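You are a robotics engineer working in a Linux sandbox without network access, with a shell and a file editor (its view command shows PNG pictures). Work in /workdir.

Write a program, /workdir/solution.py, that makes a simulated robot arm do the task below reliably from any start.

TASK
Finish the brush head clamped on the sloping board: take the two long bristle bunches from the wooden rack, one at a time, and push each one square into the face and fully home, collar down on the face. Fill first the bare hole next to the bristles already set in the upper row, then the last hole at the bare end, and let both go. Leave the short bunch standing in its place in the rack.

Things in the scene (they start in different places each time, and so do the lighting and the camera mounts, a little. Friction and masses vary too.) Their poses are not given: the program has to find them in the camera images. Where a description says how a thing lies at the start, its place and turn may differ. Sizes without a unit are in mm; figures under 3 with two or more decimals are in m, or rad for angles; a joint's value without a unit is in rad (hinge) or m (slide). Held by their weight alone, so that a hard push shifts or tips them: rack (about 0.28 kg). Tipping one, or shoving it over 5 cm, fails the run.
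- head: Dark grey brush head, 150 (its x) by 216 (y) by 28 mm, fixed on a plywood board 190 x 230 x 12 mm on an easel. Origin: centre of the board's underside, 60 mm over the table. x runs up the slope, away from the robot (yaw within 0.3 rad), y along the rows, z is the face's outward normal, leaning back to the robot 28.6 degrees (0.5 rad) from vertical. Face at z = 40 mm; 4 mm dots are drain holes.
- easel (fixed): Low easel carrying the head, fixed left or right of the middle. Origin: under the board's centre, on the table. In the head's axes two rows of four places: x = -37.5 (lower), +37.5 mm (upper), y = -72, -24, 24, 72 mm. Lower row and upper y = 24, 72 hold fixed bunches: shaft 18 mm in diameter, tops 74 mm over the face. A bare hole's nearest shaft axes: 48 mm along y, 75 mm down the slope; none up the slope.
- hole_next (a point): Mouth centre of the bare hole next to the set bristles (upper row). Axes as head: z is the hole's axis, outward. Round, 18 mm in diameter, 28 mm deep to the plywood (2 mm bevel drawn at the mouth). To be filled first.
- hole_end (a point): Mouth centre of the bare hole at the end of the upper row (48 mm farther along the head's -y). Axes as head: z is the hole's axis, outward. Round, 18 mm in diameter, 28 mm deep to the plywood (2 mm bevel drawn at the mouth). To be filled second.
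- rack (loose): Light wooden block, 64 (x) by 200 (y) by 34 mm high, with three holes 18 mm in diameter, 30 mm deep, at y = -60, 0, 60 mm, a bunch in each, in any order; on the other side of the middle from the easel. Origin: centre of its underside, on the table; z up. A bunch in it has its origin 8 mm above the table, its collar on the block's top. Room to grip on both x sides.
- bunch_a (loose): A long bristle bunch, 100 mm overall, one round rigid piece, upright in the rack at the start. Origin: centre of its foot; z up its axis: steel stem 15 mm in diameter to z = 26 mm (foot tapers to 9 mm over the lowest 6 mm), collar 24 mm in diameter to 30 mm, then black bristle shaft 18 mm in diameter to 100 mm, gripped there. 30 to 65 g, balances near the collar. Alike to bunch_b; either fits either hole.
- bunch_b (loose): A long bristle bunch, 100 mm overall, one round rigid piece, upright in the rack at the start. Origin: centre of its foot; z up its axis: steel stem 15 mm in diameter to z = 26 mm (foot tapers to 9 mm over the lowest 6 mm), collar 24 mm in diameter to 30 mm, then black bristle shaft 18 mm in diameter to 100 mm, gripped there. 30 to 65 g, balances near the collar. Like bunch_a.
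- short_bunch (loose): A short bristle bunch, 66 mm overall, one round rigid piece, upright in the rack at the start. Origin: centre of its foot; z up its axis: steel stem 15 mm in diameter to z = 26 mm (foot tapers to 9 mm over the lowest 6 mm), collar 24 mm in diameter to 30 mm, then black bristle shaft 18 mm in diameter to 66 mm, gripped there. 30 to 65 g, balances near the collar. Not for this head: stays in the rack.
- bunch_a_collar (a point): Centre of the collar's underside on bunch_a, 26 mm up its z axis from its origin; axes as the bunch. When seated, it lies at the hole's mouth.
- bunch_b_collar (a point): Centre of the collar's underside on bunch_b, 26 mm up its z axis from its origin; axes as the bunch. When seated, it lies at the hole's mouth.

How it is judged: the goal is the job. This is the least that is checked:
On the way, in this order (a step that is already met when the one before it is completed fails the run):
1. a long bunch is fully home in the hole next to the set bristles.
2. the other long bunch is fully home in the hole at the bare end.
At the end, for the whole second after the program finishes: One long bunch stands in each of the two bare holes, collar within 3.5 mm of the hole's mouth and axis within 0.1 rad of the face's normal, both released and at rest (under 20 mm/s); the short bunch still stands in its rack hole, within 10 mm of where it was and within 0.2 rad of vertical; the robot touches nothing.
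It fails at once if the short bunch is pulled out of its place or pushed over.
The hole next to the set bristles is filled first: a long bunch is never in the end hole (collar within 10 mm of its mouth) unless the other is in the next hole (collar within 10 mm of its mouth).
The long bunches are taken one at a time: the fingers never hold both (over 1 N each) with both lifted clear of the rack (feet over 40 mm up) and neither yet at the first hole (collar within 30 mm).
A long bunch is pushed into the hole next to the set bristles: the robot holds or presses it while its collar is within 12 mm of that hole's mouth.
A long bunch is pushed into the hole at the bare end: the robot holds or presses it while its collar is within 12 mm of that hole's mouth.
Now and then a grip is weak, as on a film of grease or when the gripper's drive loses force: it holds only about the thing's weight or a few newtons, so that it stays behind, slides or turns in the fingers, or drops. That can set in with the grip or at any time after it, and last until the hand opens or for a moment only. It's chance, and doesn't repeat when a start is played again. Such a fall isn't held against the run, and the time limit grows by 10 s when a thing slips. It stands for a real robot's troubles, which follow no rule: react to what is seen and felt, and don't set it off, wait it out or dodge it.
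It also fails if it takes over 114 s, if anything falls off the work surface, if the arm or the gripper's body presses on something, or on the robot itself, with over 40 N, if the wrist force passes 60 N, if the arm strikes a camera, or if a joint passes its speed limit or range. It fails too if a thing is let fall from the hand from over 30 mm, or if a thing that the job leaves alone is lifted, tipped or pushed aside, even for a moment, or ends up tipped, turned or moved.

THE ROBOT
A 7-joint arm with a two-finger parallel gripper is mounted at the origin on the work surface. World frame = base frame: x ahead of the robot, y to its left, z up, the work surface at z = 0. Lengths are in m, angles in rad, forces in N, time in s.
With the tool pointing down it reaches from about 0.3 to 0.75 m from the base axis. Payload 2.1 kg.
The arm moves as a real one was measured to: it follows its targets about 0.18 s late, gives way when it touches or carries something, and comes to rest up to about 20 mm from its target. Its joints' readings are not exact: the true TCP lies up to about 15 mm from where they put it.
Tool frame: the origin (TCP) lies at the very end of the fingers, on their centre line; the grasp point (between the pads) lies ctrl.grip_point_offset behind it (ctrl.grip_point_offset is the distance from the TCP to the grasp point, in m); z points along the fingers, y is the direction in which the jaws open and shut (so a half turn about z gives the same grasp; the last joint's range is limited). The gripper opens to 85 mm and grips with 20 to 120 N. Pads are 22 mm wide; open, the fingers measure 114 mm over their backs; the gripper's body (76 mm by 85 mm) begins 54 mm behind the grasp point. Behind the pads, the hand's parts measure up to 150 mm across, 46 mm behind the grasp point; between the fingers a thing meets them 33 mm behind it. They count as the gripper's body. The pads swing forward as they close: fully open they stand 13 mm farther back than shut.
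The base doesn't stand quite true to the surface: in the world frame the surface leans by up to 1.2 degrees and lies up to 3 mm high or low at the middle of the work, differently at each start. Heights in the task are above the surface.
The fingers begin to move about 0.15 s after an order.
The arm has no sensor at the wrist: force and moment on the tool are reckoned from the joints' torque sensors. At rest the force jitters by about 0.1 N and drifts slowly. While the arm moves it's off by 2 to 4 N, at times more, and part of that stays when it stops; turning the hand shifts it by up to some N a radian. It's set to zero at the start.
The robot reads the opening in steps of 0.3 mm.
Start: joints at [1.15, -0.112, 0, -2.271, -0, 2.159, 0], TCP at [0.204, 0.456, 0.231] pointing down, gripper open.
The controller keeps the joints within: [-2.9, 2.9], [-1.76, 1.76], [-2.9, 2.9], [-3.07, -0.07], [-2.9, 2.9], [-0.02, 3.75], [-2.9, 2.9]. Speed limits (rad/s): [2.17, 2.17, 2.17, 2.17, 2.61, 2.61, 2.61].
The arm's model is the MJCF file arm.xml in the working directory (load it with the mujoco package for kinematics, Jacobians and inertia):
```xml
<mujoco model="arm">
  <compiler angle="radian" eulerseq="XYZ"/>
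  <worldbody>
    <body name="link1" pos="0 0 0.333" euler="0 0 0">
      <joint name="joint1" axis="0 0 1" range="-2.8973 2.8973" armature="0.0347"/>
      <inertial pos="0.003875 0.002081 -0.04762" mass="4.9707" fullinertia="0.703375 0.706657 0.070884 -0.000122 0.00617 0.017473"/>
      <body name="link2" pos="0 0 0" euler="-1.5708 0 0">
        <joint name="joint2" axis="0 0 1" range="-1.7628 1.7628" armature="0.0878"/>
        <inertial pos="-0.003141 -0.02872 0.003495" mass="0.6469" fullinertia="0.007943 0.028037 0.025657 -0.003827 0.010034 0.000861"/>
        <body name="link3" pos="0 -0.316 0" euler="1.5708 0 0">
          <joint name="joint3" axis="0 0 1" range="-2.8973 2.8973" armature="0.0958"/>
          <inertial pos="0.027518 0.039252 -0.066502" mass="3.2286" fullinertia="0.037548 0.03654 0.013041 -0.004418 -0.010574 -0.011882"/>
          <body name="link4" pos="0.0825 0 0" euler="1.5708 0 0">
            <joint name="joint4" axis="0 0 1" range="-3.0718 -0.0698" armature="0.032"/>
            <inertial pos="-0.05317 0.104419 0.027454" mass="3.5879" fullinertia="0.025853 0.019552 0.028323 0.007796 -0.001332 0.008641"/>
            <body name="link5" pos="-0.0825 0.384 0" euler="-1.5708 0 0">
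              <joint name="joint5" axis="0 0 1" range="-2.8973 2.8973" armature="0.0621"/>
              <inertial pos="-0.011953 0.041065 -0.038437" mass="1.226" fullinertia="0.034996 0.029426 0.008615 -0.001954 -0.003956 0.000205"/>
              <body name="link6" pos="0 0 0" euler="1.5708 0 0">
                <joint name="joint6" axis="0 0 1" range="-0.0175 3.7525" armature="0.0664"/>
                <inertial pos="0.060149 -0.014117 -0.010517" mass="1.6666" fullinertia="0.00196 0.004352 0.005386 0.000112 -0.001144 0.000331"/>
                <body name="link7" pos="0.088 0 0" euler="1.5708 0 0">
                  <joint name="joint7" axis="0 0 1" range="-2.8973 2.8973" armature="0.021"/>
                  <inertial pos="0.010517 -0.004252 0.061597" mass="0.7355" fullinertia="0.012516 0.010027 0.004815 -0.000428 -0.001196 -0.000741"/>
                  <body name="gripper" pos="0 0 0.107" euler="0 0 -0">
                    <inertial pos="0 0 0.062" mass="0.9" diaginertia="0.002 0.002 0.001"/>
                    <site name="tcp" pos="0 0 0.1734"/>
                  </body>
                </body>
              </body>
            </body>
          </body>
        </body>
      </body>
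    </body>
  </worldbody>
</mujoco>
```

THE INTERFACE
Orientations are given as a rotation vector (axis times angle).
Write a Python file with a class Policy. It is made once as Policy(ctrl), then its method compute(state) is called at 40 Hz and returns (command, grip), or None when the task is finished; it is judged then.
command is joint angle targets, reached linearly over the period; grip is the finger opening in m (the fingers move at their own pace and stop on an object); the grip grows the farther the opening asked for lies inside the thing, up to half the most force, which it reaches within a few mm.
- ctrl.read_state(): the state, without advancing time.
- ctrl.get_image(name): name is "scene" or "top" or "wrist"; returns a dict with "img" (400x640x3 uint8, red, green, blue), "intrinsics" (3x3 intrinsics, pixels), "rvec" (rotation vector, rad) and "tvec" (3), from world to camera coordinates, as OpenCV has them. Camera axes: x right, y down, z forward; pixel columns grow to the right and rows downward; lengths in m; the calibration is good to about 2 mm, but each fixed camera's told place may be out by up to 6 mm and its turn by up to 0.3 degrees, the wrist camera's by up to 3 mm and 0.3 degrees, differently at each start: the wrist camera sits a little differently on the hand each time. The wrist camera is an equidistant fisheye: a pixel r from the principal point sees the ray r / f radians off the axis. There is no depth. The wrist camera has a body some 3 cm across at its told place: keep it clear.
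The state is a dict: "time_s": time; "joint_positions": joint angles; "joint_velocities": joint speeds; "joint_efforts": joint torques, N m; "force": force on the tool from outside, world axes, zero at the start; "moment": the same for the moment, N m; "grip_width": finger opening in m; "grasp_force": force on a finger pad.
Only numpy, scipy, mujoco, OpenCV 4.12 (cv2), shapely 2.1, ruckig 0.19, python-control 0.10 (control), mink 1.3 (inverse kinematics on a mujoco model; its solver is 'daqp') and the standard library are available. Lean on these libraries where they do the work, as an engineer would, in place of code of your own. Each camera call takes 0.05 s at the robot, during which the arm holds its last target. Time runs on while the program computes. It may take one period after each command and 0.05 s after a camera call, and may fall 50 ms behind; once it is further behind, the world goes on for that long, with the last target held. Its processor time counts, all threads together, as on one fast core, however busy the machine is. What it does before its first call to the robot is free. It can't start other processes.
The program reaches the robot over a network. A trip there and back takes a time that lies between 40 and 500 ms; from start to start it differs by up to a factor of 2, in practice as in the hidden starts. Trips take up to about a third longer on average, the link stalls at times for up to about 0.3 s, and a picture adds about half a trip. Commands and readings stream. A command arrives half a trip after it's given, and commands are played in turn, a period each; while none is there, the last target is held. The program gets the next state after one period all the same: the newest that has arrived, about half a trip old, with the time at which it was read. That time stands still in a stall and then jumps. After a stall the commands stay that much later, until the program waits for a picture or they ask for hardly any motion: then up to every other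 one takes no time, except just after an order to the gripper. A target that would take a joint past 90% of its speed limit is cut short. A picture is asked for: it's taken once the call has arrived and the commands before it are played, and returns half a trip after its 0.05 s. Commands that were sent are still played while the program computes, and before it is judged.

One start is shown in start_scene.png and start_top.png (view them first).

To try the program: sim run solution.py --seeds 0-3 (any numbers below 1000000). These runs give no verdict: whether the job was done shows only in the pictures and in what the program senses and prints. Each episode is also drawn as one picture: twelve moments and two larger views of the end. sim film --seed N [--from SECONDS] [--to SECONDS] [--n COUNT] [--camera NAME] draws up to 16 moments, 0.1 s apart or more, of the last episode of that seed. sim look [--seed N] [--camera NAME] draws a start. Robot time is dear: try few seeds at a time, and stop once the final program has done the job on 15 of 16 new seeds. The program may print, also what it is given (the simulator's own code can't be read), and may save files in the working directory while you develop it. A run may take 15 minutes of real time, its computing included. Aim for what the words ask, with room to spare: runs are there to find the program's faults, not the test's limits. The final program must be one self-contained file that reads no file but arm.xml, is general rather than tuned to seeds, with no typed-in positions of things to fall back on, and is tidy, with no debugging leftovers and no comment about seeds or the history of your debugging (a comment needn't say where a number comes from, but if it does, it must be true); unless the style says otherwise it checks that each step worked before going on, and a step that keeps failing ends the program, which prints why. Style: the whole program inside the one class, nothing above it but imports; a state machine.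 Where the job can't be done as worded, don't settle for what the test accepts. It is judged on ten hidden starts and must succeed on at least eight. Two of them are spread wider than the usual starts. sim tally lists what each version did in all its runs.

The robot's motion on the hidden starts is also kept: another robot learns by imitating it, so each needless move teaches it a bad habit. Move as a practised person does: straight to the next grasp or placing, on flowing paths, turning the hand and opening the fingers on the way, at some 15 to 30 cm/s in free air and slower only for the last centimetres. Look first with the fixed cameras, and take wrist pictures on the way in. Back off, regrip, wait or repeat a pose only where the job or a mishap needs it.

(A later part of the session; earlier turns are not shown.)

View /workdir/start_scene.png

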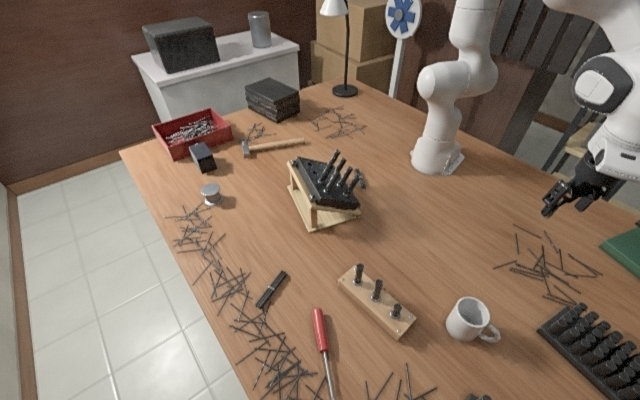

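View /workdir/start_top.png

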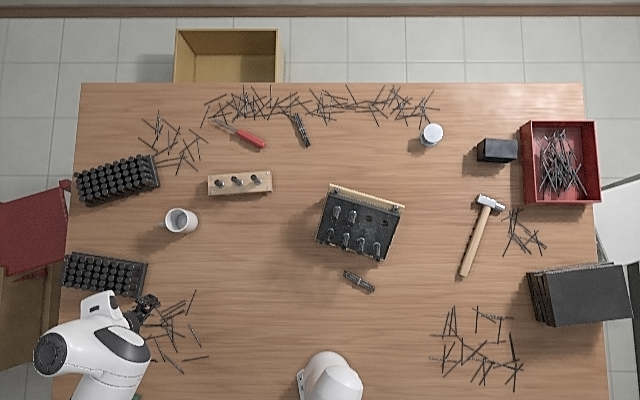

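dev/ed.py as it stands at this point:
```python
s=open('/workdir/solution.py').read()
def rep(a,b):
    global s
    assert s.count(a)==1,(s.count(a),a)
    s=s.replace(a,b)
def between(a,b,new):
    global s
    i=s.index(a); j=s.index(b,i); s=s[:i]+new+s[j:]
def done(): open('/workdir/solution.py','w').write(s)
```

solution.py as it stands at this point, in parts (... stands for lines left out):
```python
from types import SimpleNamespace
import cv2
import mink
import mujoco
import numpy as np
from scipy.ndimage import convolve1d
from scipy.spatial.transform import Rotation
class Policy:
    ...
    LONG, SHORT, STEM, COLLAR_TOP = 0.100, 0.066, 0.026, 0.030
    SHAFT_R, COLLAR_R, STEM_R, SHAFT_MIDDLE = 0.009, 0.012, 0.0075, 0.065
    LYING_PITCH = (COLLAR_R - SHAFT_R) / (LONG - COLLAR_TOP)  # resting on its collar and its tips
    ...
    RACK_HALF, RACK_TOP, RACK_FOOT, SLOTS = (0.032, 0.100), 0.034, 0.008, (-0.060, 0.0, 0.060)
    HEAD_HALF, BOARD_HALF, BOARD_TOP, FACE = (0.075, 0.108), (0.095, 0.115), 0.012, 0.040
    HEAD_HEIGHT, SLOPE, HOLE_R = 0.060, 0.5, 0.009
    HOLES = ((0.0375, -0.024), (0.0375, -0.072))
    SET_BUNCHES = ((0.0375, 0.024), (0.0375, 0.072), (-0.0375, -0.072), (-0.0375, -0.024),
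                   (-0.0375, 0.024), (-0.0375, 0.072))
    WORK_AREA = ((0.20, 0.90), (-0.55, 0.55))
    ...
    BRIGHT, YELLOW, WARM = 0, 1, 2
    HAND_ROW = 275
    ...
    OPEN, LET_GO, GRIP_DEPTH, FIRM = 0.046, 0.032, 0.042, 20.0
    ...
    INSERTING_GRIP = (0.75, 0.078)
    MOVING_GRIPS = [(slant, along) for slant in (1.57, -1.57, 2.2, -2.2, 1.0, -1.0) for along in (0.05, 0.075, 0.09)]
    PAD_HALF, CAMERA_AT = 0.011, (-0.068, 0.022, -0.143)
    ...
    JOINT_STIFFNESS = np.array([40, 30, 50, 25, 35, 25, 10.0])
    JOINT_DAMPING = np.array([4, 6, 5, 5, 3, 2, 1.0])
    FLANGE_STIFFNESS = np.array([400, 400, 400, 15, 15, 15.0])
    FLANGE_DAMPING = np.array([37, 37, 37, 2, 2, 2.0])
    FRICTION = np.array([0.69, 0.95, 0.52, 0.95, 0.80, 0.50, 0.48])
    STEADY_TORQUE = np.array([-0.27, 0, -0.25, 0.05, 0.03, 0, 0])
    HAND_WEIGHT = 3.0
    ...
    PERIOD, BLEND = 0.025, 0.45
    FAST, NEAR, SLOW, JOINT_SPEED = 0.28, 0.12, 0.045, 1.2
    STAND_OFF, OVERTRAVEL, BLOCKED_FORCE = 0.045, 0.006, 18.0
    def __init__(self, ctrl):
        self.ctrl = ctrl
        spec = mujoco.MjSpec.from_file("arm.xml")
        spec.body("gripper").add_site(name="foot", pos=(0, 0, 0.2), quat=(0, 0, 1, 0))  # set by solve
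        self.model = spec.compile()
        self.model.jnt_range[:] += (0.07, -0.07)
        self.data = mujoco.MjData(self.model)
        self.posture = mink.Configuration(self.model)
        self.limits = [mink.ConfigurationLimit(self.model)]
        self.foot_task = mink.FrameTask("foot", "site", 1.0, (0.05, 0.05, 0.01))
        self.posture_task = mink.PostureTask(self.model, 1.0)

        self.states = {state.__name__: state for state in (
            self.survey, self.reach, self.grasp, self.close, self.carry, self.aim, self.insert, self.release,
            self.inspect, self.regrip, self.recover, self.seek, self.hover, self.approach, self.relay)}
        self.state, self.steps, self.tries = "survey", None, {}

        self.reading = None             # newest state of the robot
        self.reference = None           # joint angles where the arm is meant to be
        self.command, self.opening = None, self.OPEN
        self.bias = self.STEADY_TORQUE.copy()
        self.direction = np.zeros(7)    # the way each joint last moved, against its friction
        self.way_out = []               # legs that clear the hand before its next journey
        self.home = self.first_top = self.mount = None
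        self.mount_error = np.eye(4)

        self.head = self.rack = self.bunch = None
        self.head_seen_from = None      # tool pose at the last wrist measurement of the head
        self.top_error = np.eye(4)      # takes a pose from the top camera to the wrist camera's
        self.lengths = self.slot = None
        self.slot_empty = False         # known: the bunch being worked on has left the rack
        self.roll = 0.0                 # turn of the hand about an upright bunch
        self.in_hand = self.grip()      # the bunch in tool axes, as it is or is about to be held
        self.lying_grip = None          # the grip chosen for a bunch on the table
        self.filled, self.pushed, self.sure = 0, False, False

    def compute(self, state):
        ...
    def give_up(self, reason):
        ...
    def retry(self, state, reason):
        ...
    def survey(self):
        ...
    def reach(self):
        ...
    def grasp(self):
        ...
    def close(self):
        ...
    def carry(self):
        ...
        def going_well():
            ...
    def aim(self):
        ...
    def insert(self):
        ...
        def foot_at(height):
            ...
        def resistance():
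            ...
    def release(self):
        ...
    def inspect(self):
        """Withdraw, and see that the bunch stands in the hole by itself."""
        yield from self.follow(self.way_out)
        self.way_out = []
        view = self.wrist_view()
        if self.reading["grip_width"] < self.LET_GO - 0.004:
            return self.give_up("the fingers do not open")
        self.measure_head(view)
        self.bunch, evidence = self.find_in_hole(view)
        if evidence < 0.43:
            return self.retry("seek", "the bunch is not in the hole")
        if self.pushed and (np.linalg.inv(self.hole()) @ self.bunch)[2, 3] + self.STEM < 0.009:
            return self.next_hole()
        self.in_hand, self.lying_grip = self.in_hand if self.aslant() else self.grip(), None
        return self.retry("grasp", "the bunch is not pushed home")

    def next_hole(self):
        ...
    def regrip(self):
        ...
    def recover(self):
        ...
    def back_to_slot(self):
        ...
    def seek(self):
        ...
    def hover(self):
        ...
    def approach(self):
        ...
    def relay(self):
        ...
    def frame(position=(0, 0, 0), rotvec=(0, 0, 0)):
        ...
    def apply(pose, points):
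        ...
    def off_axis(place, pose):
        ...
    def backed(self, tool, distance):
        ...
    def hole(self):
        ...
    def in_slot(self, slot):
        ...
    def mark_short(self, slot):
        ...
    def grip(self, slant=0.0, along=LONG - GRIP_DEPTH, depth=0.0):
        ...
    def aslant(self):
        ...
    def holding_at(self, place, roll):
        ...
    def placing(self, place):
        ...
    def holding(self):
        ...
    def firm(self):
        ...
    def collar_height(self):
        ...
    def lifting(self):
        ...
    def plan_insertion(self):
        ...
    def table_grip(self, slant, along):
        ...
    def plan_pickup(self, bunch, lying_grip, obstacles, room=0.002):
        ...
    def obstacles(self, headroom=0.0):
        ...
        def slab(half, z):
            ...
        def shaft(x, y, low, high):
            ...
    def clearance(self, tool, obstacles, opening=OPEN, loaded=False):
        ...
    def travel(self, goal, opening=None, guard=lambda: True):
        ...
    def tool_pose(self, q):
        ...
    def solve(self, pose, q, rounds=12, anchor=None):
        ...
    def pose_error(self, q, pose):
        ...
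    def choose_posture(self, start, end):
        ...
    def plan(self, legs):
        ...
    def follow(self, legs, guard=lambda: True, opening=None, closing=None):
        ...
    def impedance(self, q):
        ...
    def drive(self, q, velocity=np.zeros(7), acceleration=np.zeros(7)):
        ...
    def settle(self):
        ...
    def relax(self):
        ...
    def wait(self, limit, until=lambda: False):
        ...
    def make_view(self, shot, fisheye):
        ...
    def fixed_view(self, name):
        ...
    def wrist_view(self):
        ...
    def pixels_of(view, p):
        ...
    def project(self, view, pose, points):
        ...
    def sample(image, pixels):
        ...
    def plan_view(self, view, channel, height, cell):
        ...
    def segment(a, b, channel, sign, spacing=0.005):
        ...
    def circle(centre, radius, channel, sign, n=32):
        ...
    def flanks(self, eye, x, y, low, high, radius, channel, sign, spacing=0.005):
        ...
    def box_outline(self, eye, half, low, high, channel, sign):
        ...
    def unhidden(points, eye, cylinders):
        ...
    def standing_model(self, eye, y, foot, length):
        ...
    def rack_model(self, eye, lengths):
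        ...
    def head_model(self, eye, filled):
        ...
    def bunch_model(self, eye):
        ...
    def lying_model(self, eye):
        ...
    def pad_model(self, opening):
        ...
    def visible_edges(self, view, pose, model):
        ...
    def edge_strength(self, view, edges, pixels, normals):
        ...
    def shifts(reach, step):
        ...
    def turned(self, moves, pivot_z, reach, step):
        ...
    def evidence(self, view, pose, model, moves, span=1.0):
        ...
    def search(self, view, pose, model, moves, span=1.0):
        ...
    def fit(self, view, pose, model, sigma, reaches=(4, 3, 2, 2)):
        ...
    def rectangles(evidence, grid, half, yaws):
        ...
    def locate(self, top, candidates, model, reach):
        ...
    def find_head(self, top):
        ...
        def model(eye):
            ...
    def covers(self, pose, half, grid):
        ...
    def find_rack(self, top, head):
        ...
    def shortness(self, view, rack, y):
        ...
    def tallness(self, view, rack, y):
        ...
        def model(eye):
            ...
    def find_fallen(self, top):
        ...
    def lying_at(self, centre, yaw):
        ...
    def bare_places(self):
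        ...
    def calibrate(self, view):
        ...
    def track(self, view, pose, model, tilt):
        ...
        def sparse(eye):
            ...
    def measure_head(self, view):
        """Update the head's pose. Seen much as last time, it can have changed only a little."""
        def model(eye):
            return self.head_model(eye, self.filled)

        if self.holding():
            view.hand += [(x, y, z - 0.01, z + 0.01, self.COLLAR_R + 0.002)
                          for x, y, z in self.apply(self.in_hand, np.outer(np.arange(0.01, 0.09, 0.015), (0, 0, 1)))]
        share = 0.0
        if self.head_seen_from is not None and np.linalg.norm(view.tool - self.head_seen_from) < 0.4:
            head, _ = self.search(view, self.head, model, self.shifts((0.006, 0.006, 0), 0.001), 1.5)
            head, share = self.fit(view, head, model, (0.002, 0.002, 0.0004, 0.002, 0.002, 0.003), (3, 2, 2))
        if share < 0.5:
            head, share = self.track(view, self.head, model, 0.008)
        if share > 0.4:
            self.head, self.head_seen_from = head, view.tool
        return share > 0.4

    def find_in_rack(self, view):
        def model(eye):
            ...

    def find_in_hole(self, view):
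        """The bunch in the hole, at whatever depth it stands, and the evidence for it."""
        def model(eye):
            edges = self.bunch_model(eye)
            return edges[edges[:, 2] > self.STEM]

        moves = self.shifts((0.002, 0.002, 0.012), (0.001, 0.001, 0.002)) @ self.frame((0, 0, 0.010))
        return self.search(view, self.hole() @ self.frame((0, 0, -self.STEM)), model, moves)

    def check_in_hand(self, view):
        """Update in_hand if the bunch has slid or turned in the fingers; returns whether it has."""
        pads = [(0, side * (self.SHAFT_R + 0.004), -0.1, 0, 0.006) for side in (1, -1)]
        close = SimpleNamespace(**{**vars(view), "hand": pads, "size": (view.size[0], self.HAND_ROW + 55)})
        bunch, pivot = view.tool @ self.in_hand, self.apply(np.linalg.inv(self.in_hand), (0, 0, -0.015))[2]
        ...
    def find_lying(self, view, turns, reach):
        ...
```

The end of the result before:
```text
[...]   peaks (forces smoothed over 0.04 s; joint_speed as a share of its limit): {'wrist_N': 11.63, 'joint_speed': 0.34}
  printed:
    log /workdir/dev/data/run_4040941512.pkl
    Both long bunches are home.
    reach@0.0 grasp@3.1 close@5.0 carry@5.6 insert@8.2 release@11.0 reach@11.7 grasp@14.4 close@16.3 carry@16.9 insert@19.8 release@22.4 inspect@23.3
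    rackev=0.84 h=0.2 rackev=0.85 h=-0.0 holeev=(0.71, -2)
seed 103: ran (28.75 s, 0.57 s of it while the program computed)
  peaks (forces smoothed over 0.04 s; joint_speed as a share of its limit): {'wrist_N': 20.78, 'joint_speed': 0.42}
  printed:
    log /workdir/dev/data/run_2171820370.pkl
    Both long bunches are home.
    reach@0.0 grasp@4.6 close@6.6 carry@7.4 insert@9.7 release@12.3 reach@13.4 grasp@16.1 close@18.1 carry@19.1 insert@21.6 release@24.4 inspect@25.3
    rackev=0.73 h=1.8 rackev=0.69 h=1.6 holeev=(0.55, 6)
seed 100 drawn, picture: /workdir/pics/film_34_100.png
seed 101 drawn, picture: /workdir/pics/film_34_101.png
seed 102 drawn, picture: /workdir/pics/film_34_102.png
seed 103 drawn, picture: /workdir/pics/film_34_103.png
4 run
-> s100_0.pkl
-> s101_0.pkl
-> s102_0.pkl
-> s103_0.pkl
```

```bash
cd /workdir/dev && cat common.py && python show.py s103_0 | tail -3
```

View /workdir/dev/m.png

View /workdir/pics/film_34_103.png

```text
import numpy as np, pickle, cv2, mujoco
from scipy.spatial.transform import Rotation as Rot
np.set_printoptions(precision=4, suppress=True, linewidth=160)
M=mujoco.MjModel.from_xml_path('/workdir/arm.xml'); D=mujoco.MjData(M)
def fk(q):
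    D.qpos[:]=q; mujoco.mj_kinematics(M,D)
    T=np.eye(4); T[:3,:3]=D.site_xmat[0].reshape(3,3); T[:3,3]=D.site_xpos[0]; return T
def camT(c):
    T=np.eye(4); T[:3,:3]=Rot.from_rotvec(c['rvec']).as_matrix(); T[:3,3]=c['tvec']; return np.linalg.inv(T)
def save(name,img,s=1):
    if s!=1: img=cv2.resize(img,None,fx=s,fy=s,interpolation=cv2.INTER_CUBIC)
    cv2.imwrite('/workdir/dev/'+name+'.png',img[...,::-1] if img.ndim==3 else img)
def jac(q):
    D.qpos[:]=q; D.qvel[:]=0; mujoco.mj_forward(M,D)
    J=np.zeros((6,7)); mujoco.mj_jacSite(M,D,J[:3],J[3:],0); return J
def overlay(P,view,img,items,s=3,crop=None):
    o=cv2.resize(img,None,fx=s,fy=s,interpolation=cv2.INTER_CUBIC)
    for pose,model,col in items:
        e,px,n=P.visible_edges(view,pose,model)
        for p in px: cv2.circle(o,tuple(int(x) for x in np.round(((p+.5)*s-.5)*4)),4,col,-1,cv2.LINE_AA,2)
    if crop: o=o[crop[0]*s:crop[1]*s,crop[2]*s:crop[3]*s]
    return o
import sys,os
def policy():
    c=os.getcwd(); os.chdir('/workdir'); sys.path.insert(0,'/workdir')
    from solution import Policy
    P=Policy(None); os.chdir(c); return P
class Fake:
    def __init__(s,p): s.p=p
    def get_image(s,n): return s.p['shot']
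    def read_state(s): return s.p['st']
def restore(P,p):
    import copy
    for k,v in p['vars'].items():
        if v is not None: setattr(P,k,copy.deepcopy(v))
    P.ctrl=Fake(p); P.reading=p['st']
def load(n): return pickle.load(open(f'/workdir/dev/data/{n}.pkl','rb'))
def rv(T): return Rot.from_matrix(T[:3,:3]).as_rotvec()
grasp [-1.0363  0.548   1.7391] [ 3.5671 -7.6105 -3.8144 -5.1799 -1.3777  0.1091 -3.9877] [-1.  1.  1.  1.  1. -1. -1.] 0.006
aim [ 0.6951  0.7131 -1.7037] [ 0.3774  9.0307 -2.1226  4.7885 -1.3893 -1.2502  2.1613] [ 1. -1.  1. -1.  1.  1.  1.] 0.003
[(0, 'survey', 0.62), (0, 'survey', 0.7), (2, 'reach', 0.49), (2, 'reach', 0.79), (2, 'reach', 0.7), (3, 'aim', 0.75), (5, 'reach', 0.77), (5, 'reach', 0.67), (6, 'aim', 0.67), (8, 'inspect', 0.63)]
```

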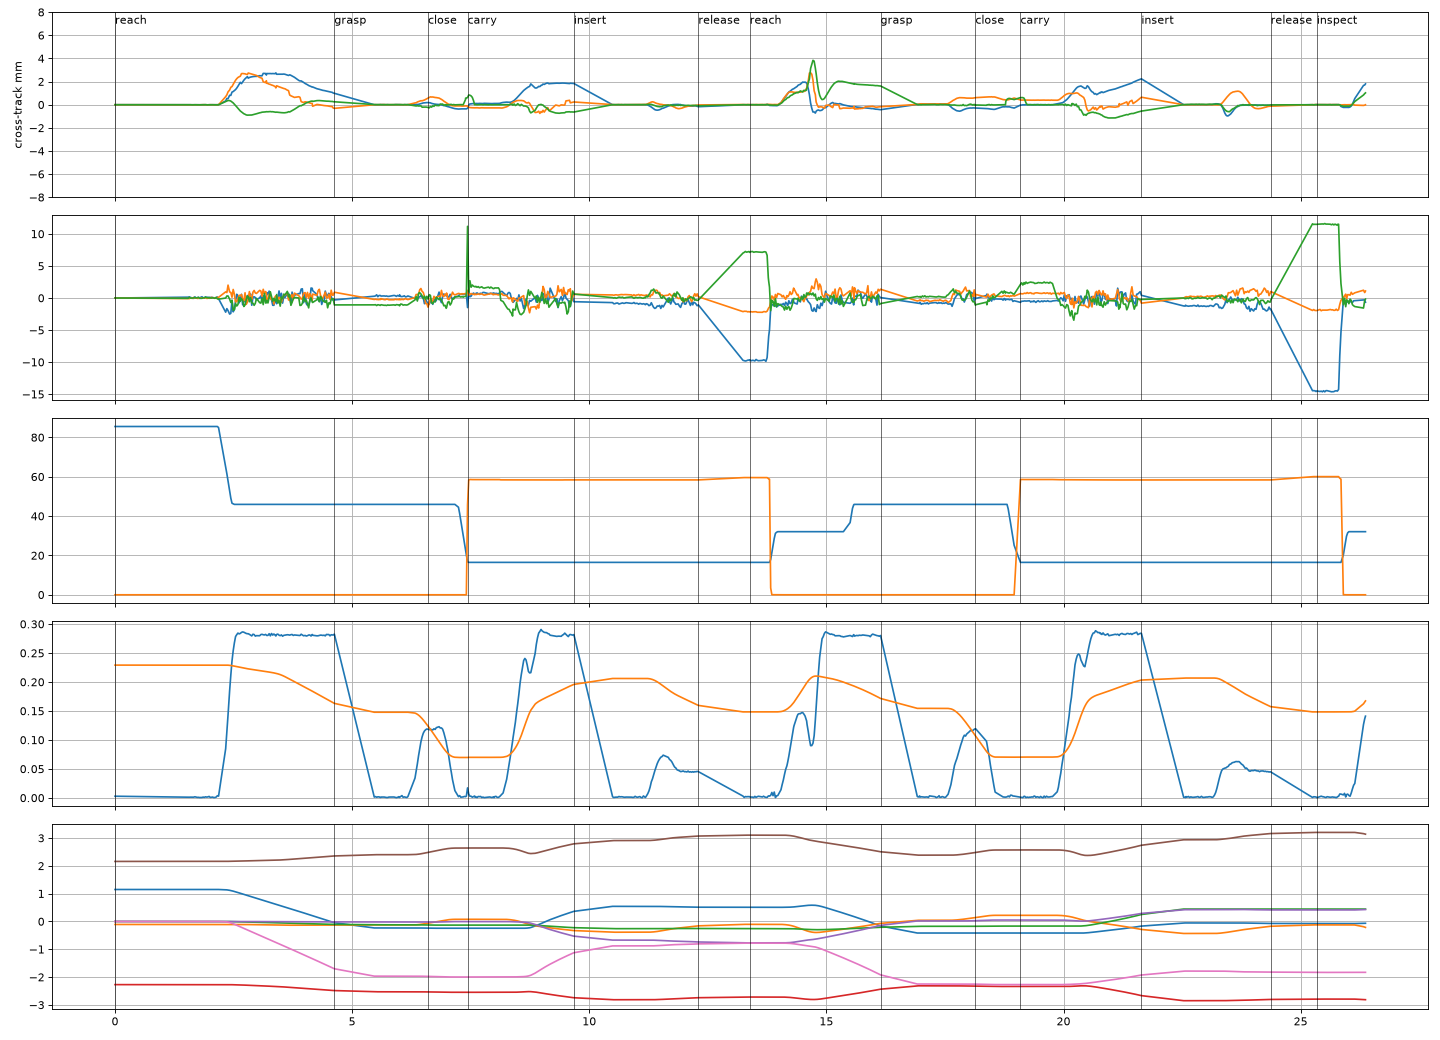

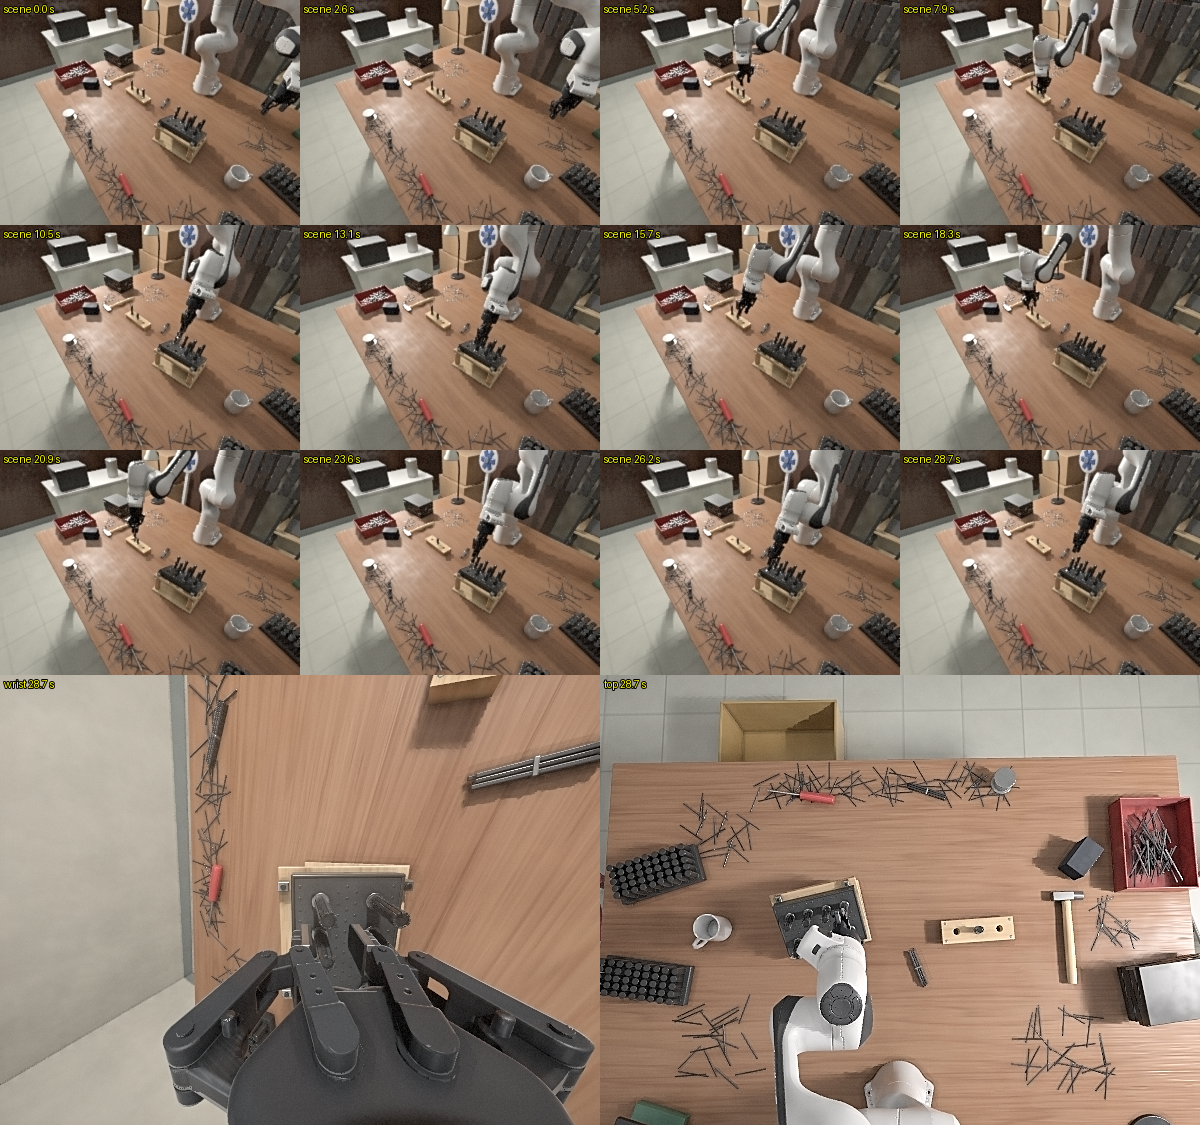

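```bash
cd /workdir/dev && cat > seat.py <<'P'
from common import *
P=policy(); rows=[]
for n in sys.argv[1:]:
    d=load(n); p=d['pics'][-1]; restore(P,p)
    v=P.wrist_view(); P.measure_head(v); b,ev=P.find_in_hole(v)
    seat=P.hole()@P.frame((0,0,-P.STEM))
    def model(eye):
        e=P.bunch_model(eye); return e[e[:,2]>P.STEM]
    prof=[P.search(v,seat@P.frame((0,0,z)),model,P.shifts((0.002,0.002,0),0.001))[1] for z in np.arange(-2,23,2)*1e-3]
    print(n,np.round(prof,2),((np.linalg.inv(seat)@b)[:3,3]*1e3).round(1))
    c=P.project(v,seat,np.array([[0,0,.05]]))[0].astype(int); crop=(c[1]-40,c[1]+40,c[0]-50,c[0]+50)
    img=np.clip((p['shot']['img']/255.)**.7*255,0,255).astype(np.uint8)
    rows.append(np.hstack([overlay(P,v,img,it,5,crop) for it in([],[(seat,model,(0,255,0))],[(b,model,(255,0,0))])]))
save('m',np.vstack(rows))
P
python seat.py s100_0 s101_0 s103_0
```

View /workdir/dev/m.png

```text
s100_0 [0.64 0.63 0.62 0.64 0.66 0.59 0.58 0.5  0.42 0.34 0.33 0.34 0.34] [-2.  2.  6.]
s101_0 [0.59 0.59 0.6  0.62 0.58 0.58 0.59 0.53 0.47 0.47 0.42 0.36 0.31] [-2.  0.  4.]
s103_0 [0.53 0.53 0.51 0.53 0.55 0.49 0.44 0.39 0.39 0.37 0.35 0.33 0.33] [-1.  0.  6.]
```

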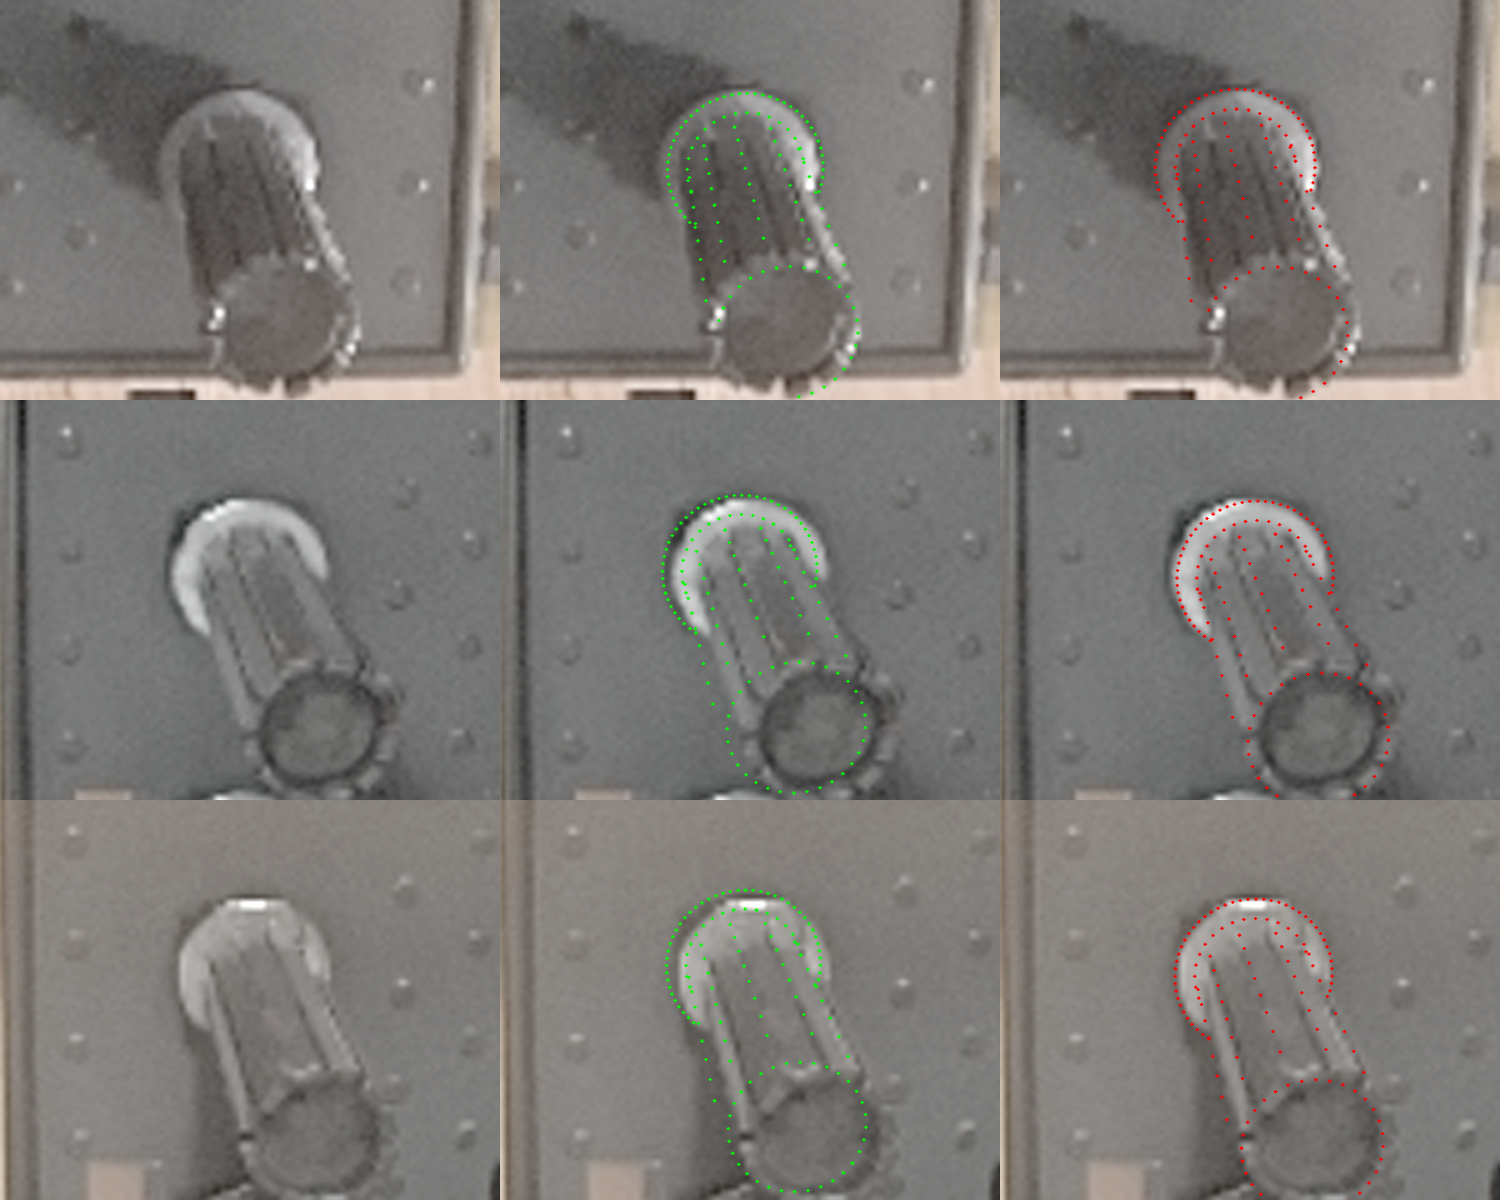

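```bash
cd /workdir/dev && python - <<'P'
from ed import *
rep('''        moves = self.shifts((0.002, 0.002, 0.012), (0.001, 0.001, 0.002)) @ self.frame((0, 0, 0.010))
        return self.search(view, self.hole() @ self.frame((0, 0, -self.STEM)), model, moves)
''','''        seated = self.hole() @ self.frame((0, 0, -self.STEM))
        moves = self.shifts((0.002, 0.002, 0.012), (0.001, 0.001, 0.002)) @ self.frame((0, 0, 0.012))
        score = self.evidence(view, seated, model, moves)
        # From above, a few mm of height look like sideways play in the hole: take the lowest that fits.
        best = np.argmax(score - 8 * moves[:, 2, 3])
        return seated @ moves[best], score[best]
''')
rep("[2, 3] + self.STEM < 0.009:","[2, 3] + self.STEM < 0.005:")
done()
P
cat > seat2.py <<'P'
from common import *
import glob
P=policy()
for f in sorted(glob.glob('data/s*.pkl')):
    n=f[5:-4]; d=load(n)
    for p in d['pics']:
        if p.get('state')!='inspect' or 'head_seen_from' not in p['vars']: continue
        out=[]
        for H in (0,.006,.010,.016):   # pretend the face lies H lower, so the bunch stands H proud
            restore(P,p); v=P.wrist_view(); P.measure_head(v); P.head=P.head@P.frame((0,0,-H)); b,ev=P.find_in_hole(v)
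            out.append('%2d (%.2f)'%(round((np.linalg.inv(P.hole())@b)[2,3]*1e3+26),ev))
        print(n,P.filled,*out)
P
python seat2.py
```

```text
s100_0 1  0 (0.63)  2 (0.65)  6 (0.65) 12 (0.65)
s101_0 1  4 (0.62)  0 (0.61)  4 (0.61) 10 (0.61)
s102_0 1  0 (0.67)  4 (0.71)  2 (0.67)  8 (0.67)
s103_0 1  0 (0.53)  4 (0.53)  8 (0.53) 14 (0.53)
s18_1 0  0 (0.60)  0 (0.57)  4 (0.57) 10 (0.57)
s18_1 1  0 (0.58)  6 (0.58) 10 (0.58) 16 (0.58)
s19_1 1  0 (0.68)  6 (0.68) 10 (0.68) 16 (0.68)
s20_1 1  0 (0.55)  6 (0.54) 10 (0.53) 16 (0.53)
Traceback (most recent call last):
  File "/workdir/dev/seat2.py", line 6, in <module>
    for p in d['pics']:
             ~^^^^^^^^
KeyError: 'pics'
```

```bash
cd /workdir && sed -i 's/\[2, 3\] + self.STEM < 0.005:/[2, 3] + self.STEM < 0.007:/' solution.py && grep -n "STEM < 0.007" solution.py && md5sum solution.py && sim run solution.py --seeds 200-207 | tee dev/final1.txt
```

```text
281:        if self.pushed and (np.linalg.inv(self.hole()) @ self.bunch)[2, 3] + self.STEM < 0.007:
b6252ef1b330e3e8242f8fd9af91af5e  solution.py
seed 200: ran (26.52 s, 0.34 s of it while the program computed)
  peaks (forces smoothed over 0.04 s; joint_speed as a share of its limit): {'wrist_N': 13.53, 'joint_speed': 0.46}
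  printed:
    Both long bunches are home.
seed 201: ran (26.96 s, 0.34 s of it while the program computed)
  peaks (forces smoothed over 0.04 s; joint_speed as a share of its limit): {'wrist_N': 12.92, 'joint_speed': 0.47}
  printed:
    Both long bunches are home.
seed 202: ran (26.37 s, 0.29 s of it while the program computed)
  peaks (forces smoothed over 0.04 s; joint_speed as a share of its limit): {'wrist_N': 10.24, 'joint_speed': 0.37}
  printed:
    Both long bunches are home.
seed 203: ran (28.33 s, 0.43 s of it while the program computed)
  peaks (forces smoothed over 0.04 s; joint_speed as a share of its limit): {'wrist_N': 16.07, 'joint_speed': 0.45}
  printed:
    Both long bunches are home.
seed 204: ran (27.92 s, 0.28 s of it while the program computed)
  peaks (forces smoothed over 0.04 s; joint_speed as a share of its limit): {'wrist_N': 14.04, 'joint_speed': 0.47}
  printed:
    Both long bunches are home.
seed 205: ran (25.97 s, 0.42 s of it while the program computed)
  peaks (forces smoothed over 0.04 s; joint_speed as a share of its limit): {'wrist_N': 11.55, 'joint_speed': 0.47}
  printed:
    Both long bunches are home.
seed 206: ran (26.47 s, 0.4 s of it while the program computed)
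  peaks (forces smoothed over 0.04 s; joint_speed as a share of its limit): {'wrist_N': 13.67, 'joint_speed': 0.39}
  printed:
    Both long bunches are home.
seed 207: ran (26.82 s, 0.59 s of it while the program computed)
  peaks (forces smoothed over 0.04 s; joint_speed as a share of its limit): {'wrist_N': 11.7, 'joint_speed': 0.44}
  printed:
    Both long bunches are home.
seed 200 drawn, picture: /workdir/pics/film_42_200.png
seed 201 drawn, picture: /workdir/pics/film_42_201.png
seed 202 drawn, picture: /workdir/pics/film_42_202.png
seed 203 drawn, picture: /workdir/pics/film_42_203.png
seed 204 drawn, picture: /workdir/pics/film_42_204.png
seed 205 drawn, picture: /workdir/pics/film_42_205.png
seed 206 drawn, picture: /workdir/pics/film_42_206.png
seed 207 drawn, picture: /workdir/pics/film_42_207.png
8 run
```

```bash
cd /workdir && cat > dev/ends.py <<'P'
import cv2,sys,glob,numpy as np
t=[]
for s in sys.argv[1:]:
    f=sorted(glob.glob(f'/workdir/pics/film_*_{s}.png'),key=lambda x:int(x.split('_')[1]))[-1]; im=cv2.imread(f)
    w=cv2.resize(im[790:1020,220:450],(300,300),interpolation=cv2.INTER_CUBIC); top=cv2.resize(im[800:1040,740:1100],(450,300),interpolation=cv2.INTER_CUBIC)
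    w=((w/255.)**.75*255).astype(np.uint8)
    o=np.hstack([w,top]); cv2.putText(o,s,(4,22),0,.8,(0,255,255),2); t.append(o)
if len(t)%2: t.append(t[0]*0)
cv2.imwrite('/workdir/dev/m.png',np.vstack([np.hstack(t[i:i+2]) for i in range(0,len(t),2)]))
P
python dev/ends.py 200 201 202 203 204 205 206 207
```

View /workdir/dev/m.png

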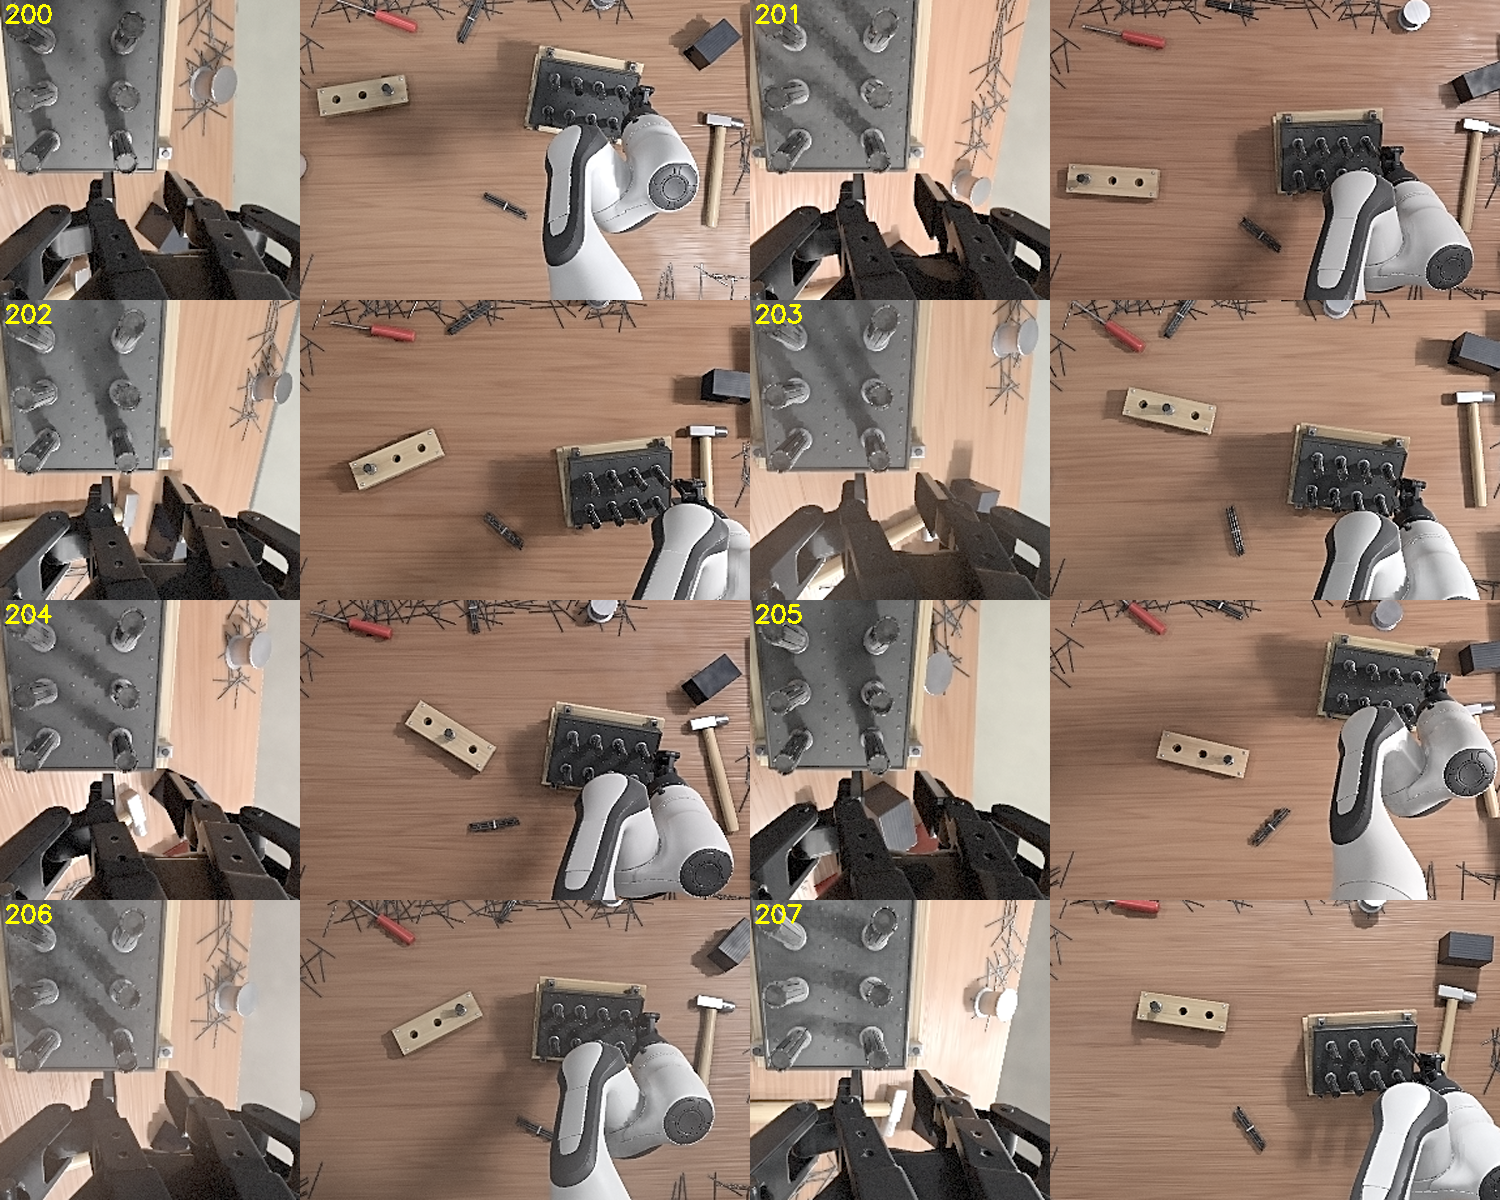

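```bash
cd /workdir && sim run solution.py --seeds 208-215 | tee dev/final2.txt | grep -v drawn; python dev/ends.py 208 209 210 211 212 213 214 215
```

View /workdir/dev/m.png

```text
seed 208: ran (25.22 s, 0.26 s of it while the program computed)
  peaks (forces smoothed over 0.04 s; joint_speed as a share of its limit): {'wrist_N': 14.24, 'joint_speed': 0.44}
  printed:
    Both long bunches are home.
seed 209: ran (26.97 s, 0.33 s of it while the program computed)
  peaks (forces smoothed over 0.04 s; joint_speed as a share of its limit): {'wrist_N': 16.06, 'joint_speed': 0.47}
  printed:
    Both long bunches are home.
seed 210: ran (29.73 s, 0.42 s of it while the program computed)
  peaks (forces smoothed over 0.04 s; joint_speed as a share of its limit): {'wrist_N': 15.22, 'joint_speed': 0.44}
  printed:
    Both long bunches are home.
seed 211: ran (28.66 s, 0.32 s of it while the program computed)
  peaks (forces smoothed over 0.04 s; joint_speed as a share of its limit): {'wrist_N': 11.2, 'joint_speed': 0.36}
  printed:
    Both long bunches are home.
seed 212: ran (27.33 s, 0.23 s of it while the program computed)
  peaks (forces smoothed over 0.04 s; joint_speed as a share of its limit): {'wrist_N': 13.51, 'joint_speed': 0.42}
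  printed:
    Both long bunches are home.
seed 213: ran (23.93 s, 0.33 s of it while the program computed)
  peaks (forces smoothed over 0.04 s; joint_speed as a share of its limit): {'wrist_N': 14.92, 'joint_speed': 0.47}
  printed:
    Both long bunches are home.
seed 214: ran (31.3 s, 0.34 s of it while the program computed)
  peaks (forces smoothed over 0.04 s; joint_speed as a share of its limit): {'wrist_N': 11.09, 'joint_speed': 0.47}
  printed:
    Both long bunches are home.
seed 215: ran (25.73 s, 0.36 s of it while the program computed)
  peaks (forces smoothed over 0.04 s; joint_speed as a share of its limit): {'wrist_N': 10.64, 'joint_speed': 0.46}
  printed:
    Both long bunches are home.
8 run
```

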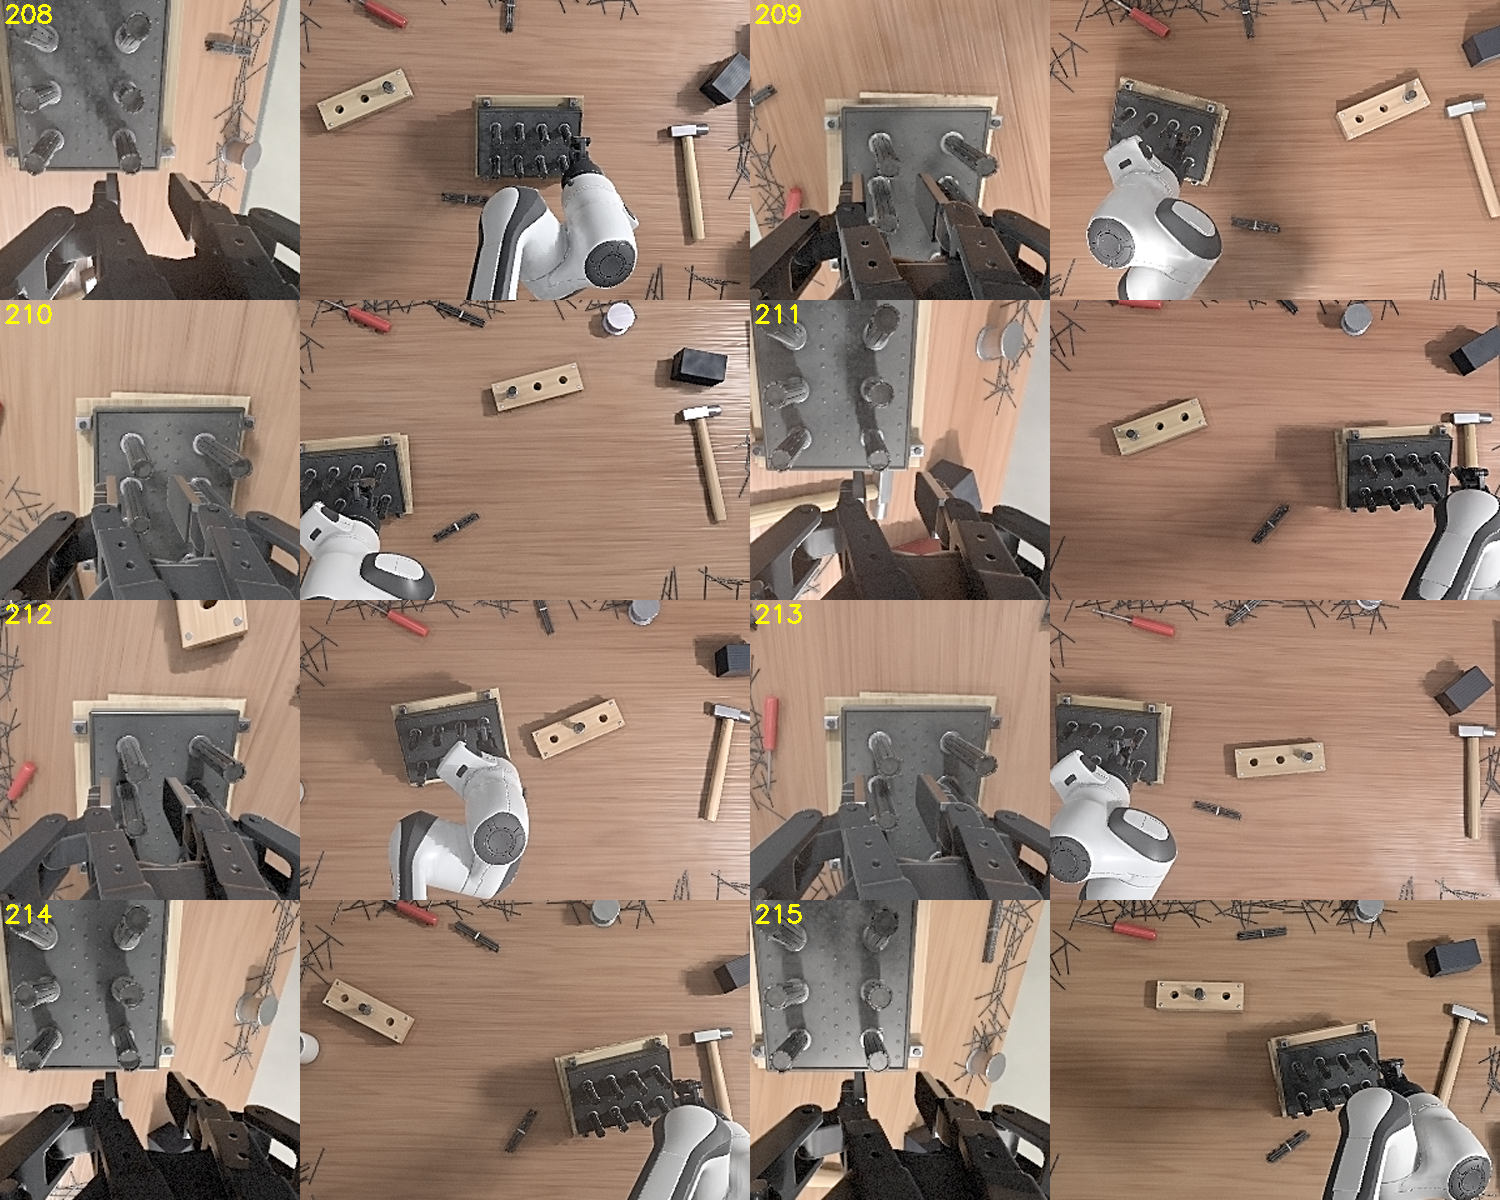

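```bash
cd /workdir && md5sum solution.py && sim tally | tail -6; grep -n -i -E "seed|debug|todo|open\(|pickle" solution.py; grep -n "print(" solution.py; head -12 solution.py; wc -l solution.py
```

```text
b6252ef1b330e3e8242f8fd9af91af5e  solution.py
version 9, dev/logged.py: 1 runs, on seeds 17; peak wrist force 18 N, highest fall 73 mm, largest shift of a thing to be left alone 0 mm
version 10, dev/logged.py: 2 runs, on seeds 18-19; peak wrist force 31 N, highest fall 78 mm, largest shift of a thing to be left alone 0 mm
version 11, dev/logged.py: 3 runs, on seeds 18-20; peak wrist force 22 N, highest fall 90 mm, largest shift of a thing to be left alone 1 mm
version 12, dev/logged.py: 1 runs, on seeds 20; peak wrist force 17 N, highest fall 75 mm, largest shift of a thing to be left alone 0 mm
version 13, dev/logged.py: 4 runs, on seeds 100-103; peak wrist force 21 N, highest fall 0 mm, largest shift of a thing to be left alone 0 mm
version 14, solution.py as it stands: 16 runs, on seeds 200-215; peak wrist force 16 N, highest fall 0 mm, largest shift of a thing to be left alone 2 mm
112:        print(f"Stopped: {reason}.")
120:        print(f"Trying again: {reason}.")
290:        print("Both long bunches are home.")
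from types import SimpleNamespace

import cv2
import mink
import mujoco
import numpy as np
from scipy.ndimage import convolve1d
from scipy.spatial.transform import Rotation


class Policy:
    """Sets the two long bristle bunches from the rack into the brush head.
1119 solution.py
```

```bash
cd /workdir/dev && python - <<'P'
from common import *
import glob
for f in sorted(glob.glob('data/s1[5-9]_*.pkl')+glob.glob('data/s20_*.pkl')):
    d=load(f[5:-4]); out=[]
    for l in d['log']:
        if not out or out[-1]!=l[4]: out.append(l[4])
    print(f[5:-4],' '.join(out))
P
```

```text
s15_0 reach grasp close carry recover seek
s15_1 reach grasp close carry recover seek fetch
s16_0 reach grasp close carry recover reach grasp close carry insert release reach grasp close carry insert release inspect
s17_0 reach grasp close carry recover seek reach grasp close carry insert release reach grasp close carry recover seek fetch grasp close carry insert release inspect
s18_0 reach grasp close carry insert release reach grasp close carry recover seek fetch grasp close carry aim insert aim
s18_1 reach grasp close carry insert release inspect reach grasp close carry recover seek hover approach grasp close relay approach grasp close carry insert release inspect
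s19_0 reach grasp close carry insert release reach grasp close carry recover seek fetch grasp close carry insert release inspect seek fetch grasp close carry aim insert aim
s19_1 reach grasp close carry insert release reach grasp close carry recover reach grasp close carry insert release inspect
s20_0 reach grasp close carry insert release reach grasp close carry recover seek hover approach grasp close carry insert
s20_1 reach grasp close carry regrip close carry insert release reach grasp close carry recover seek hover approach grasp close carry regrip close carry insert release inspect
```

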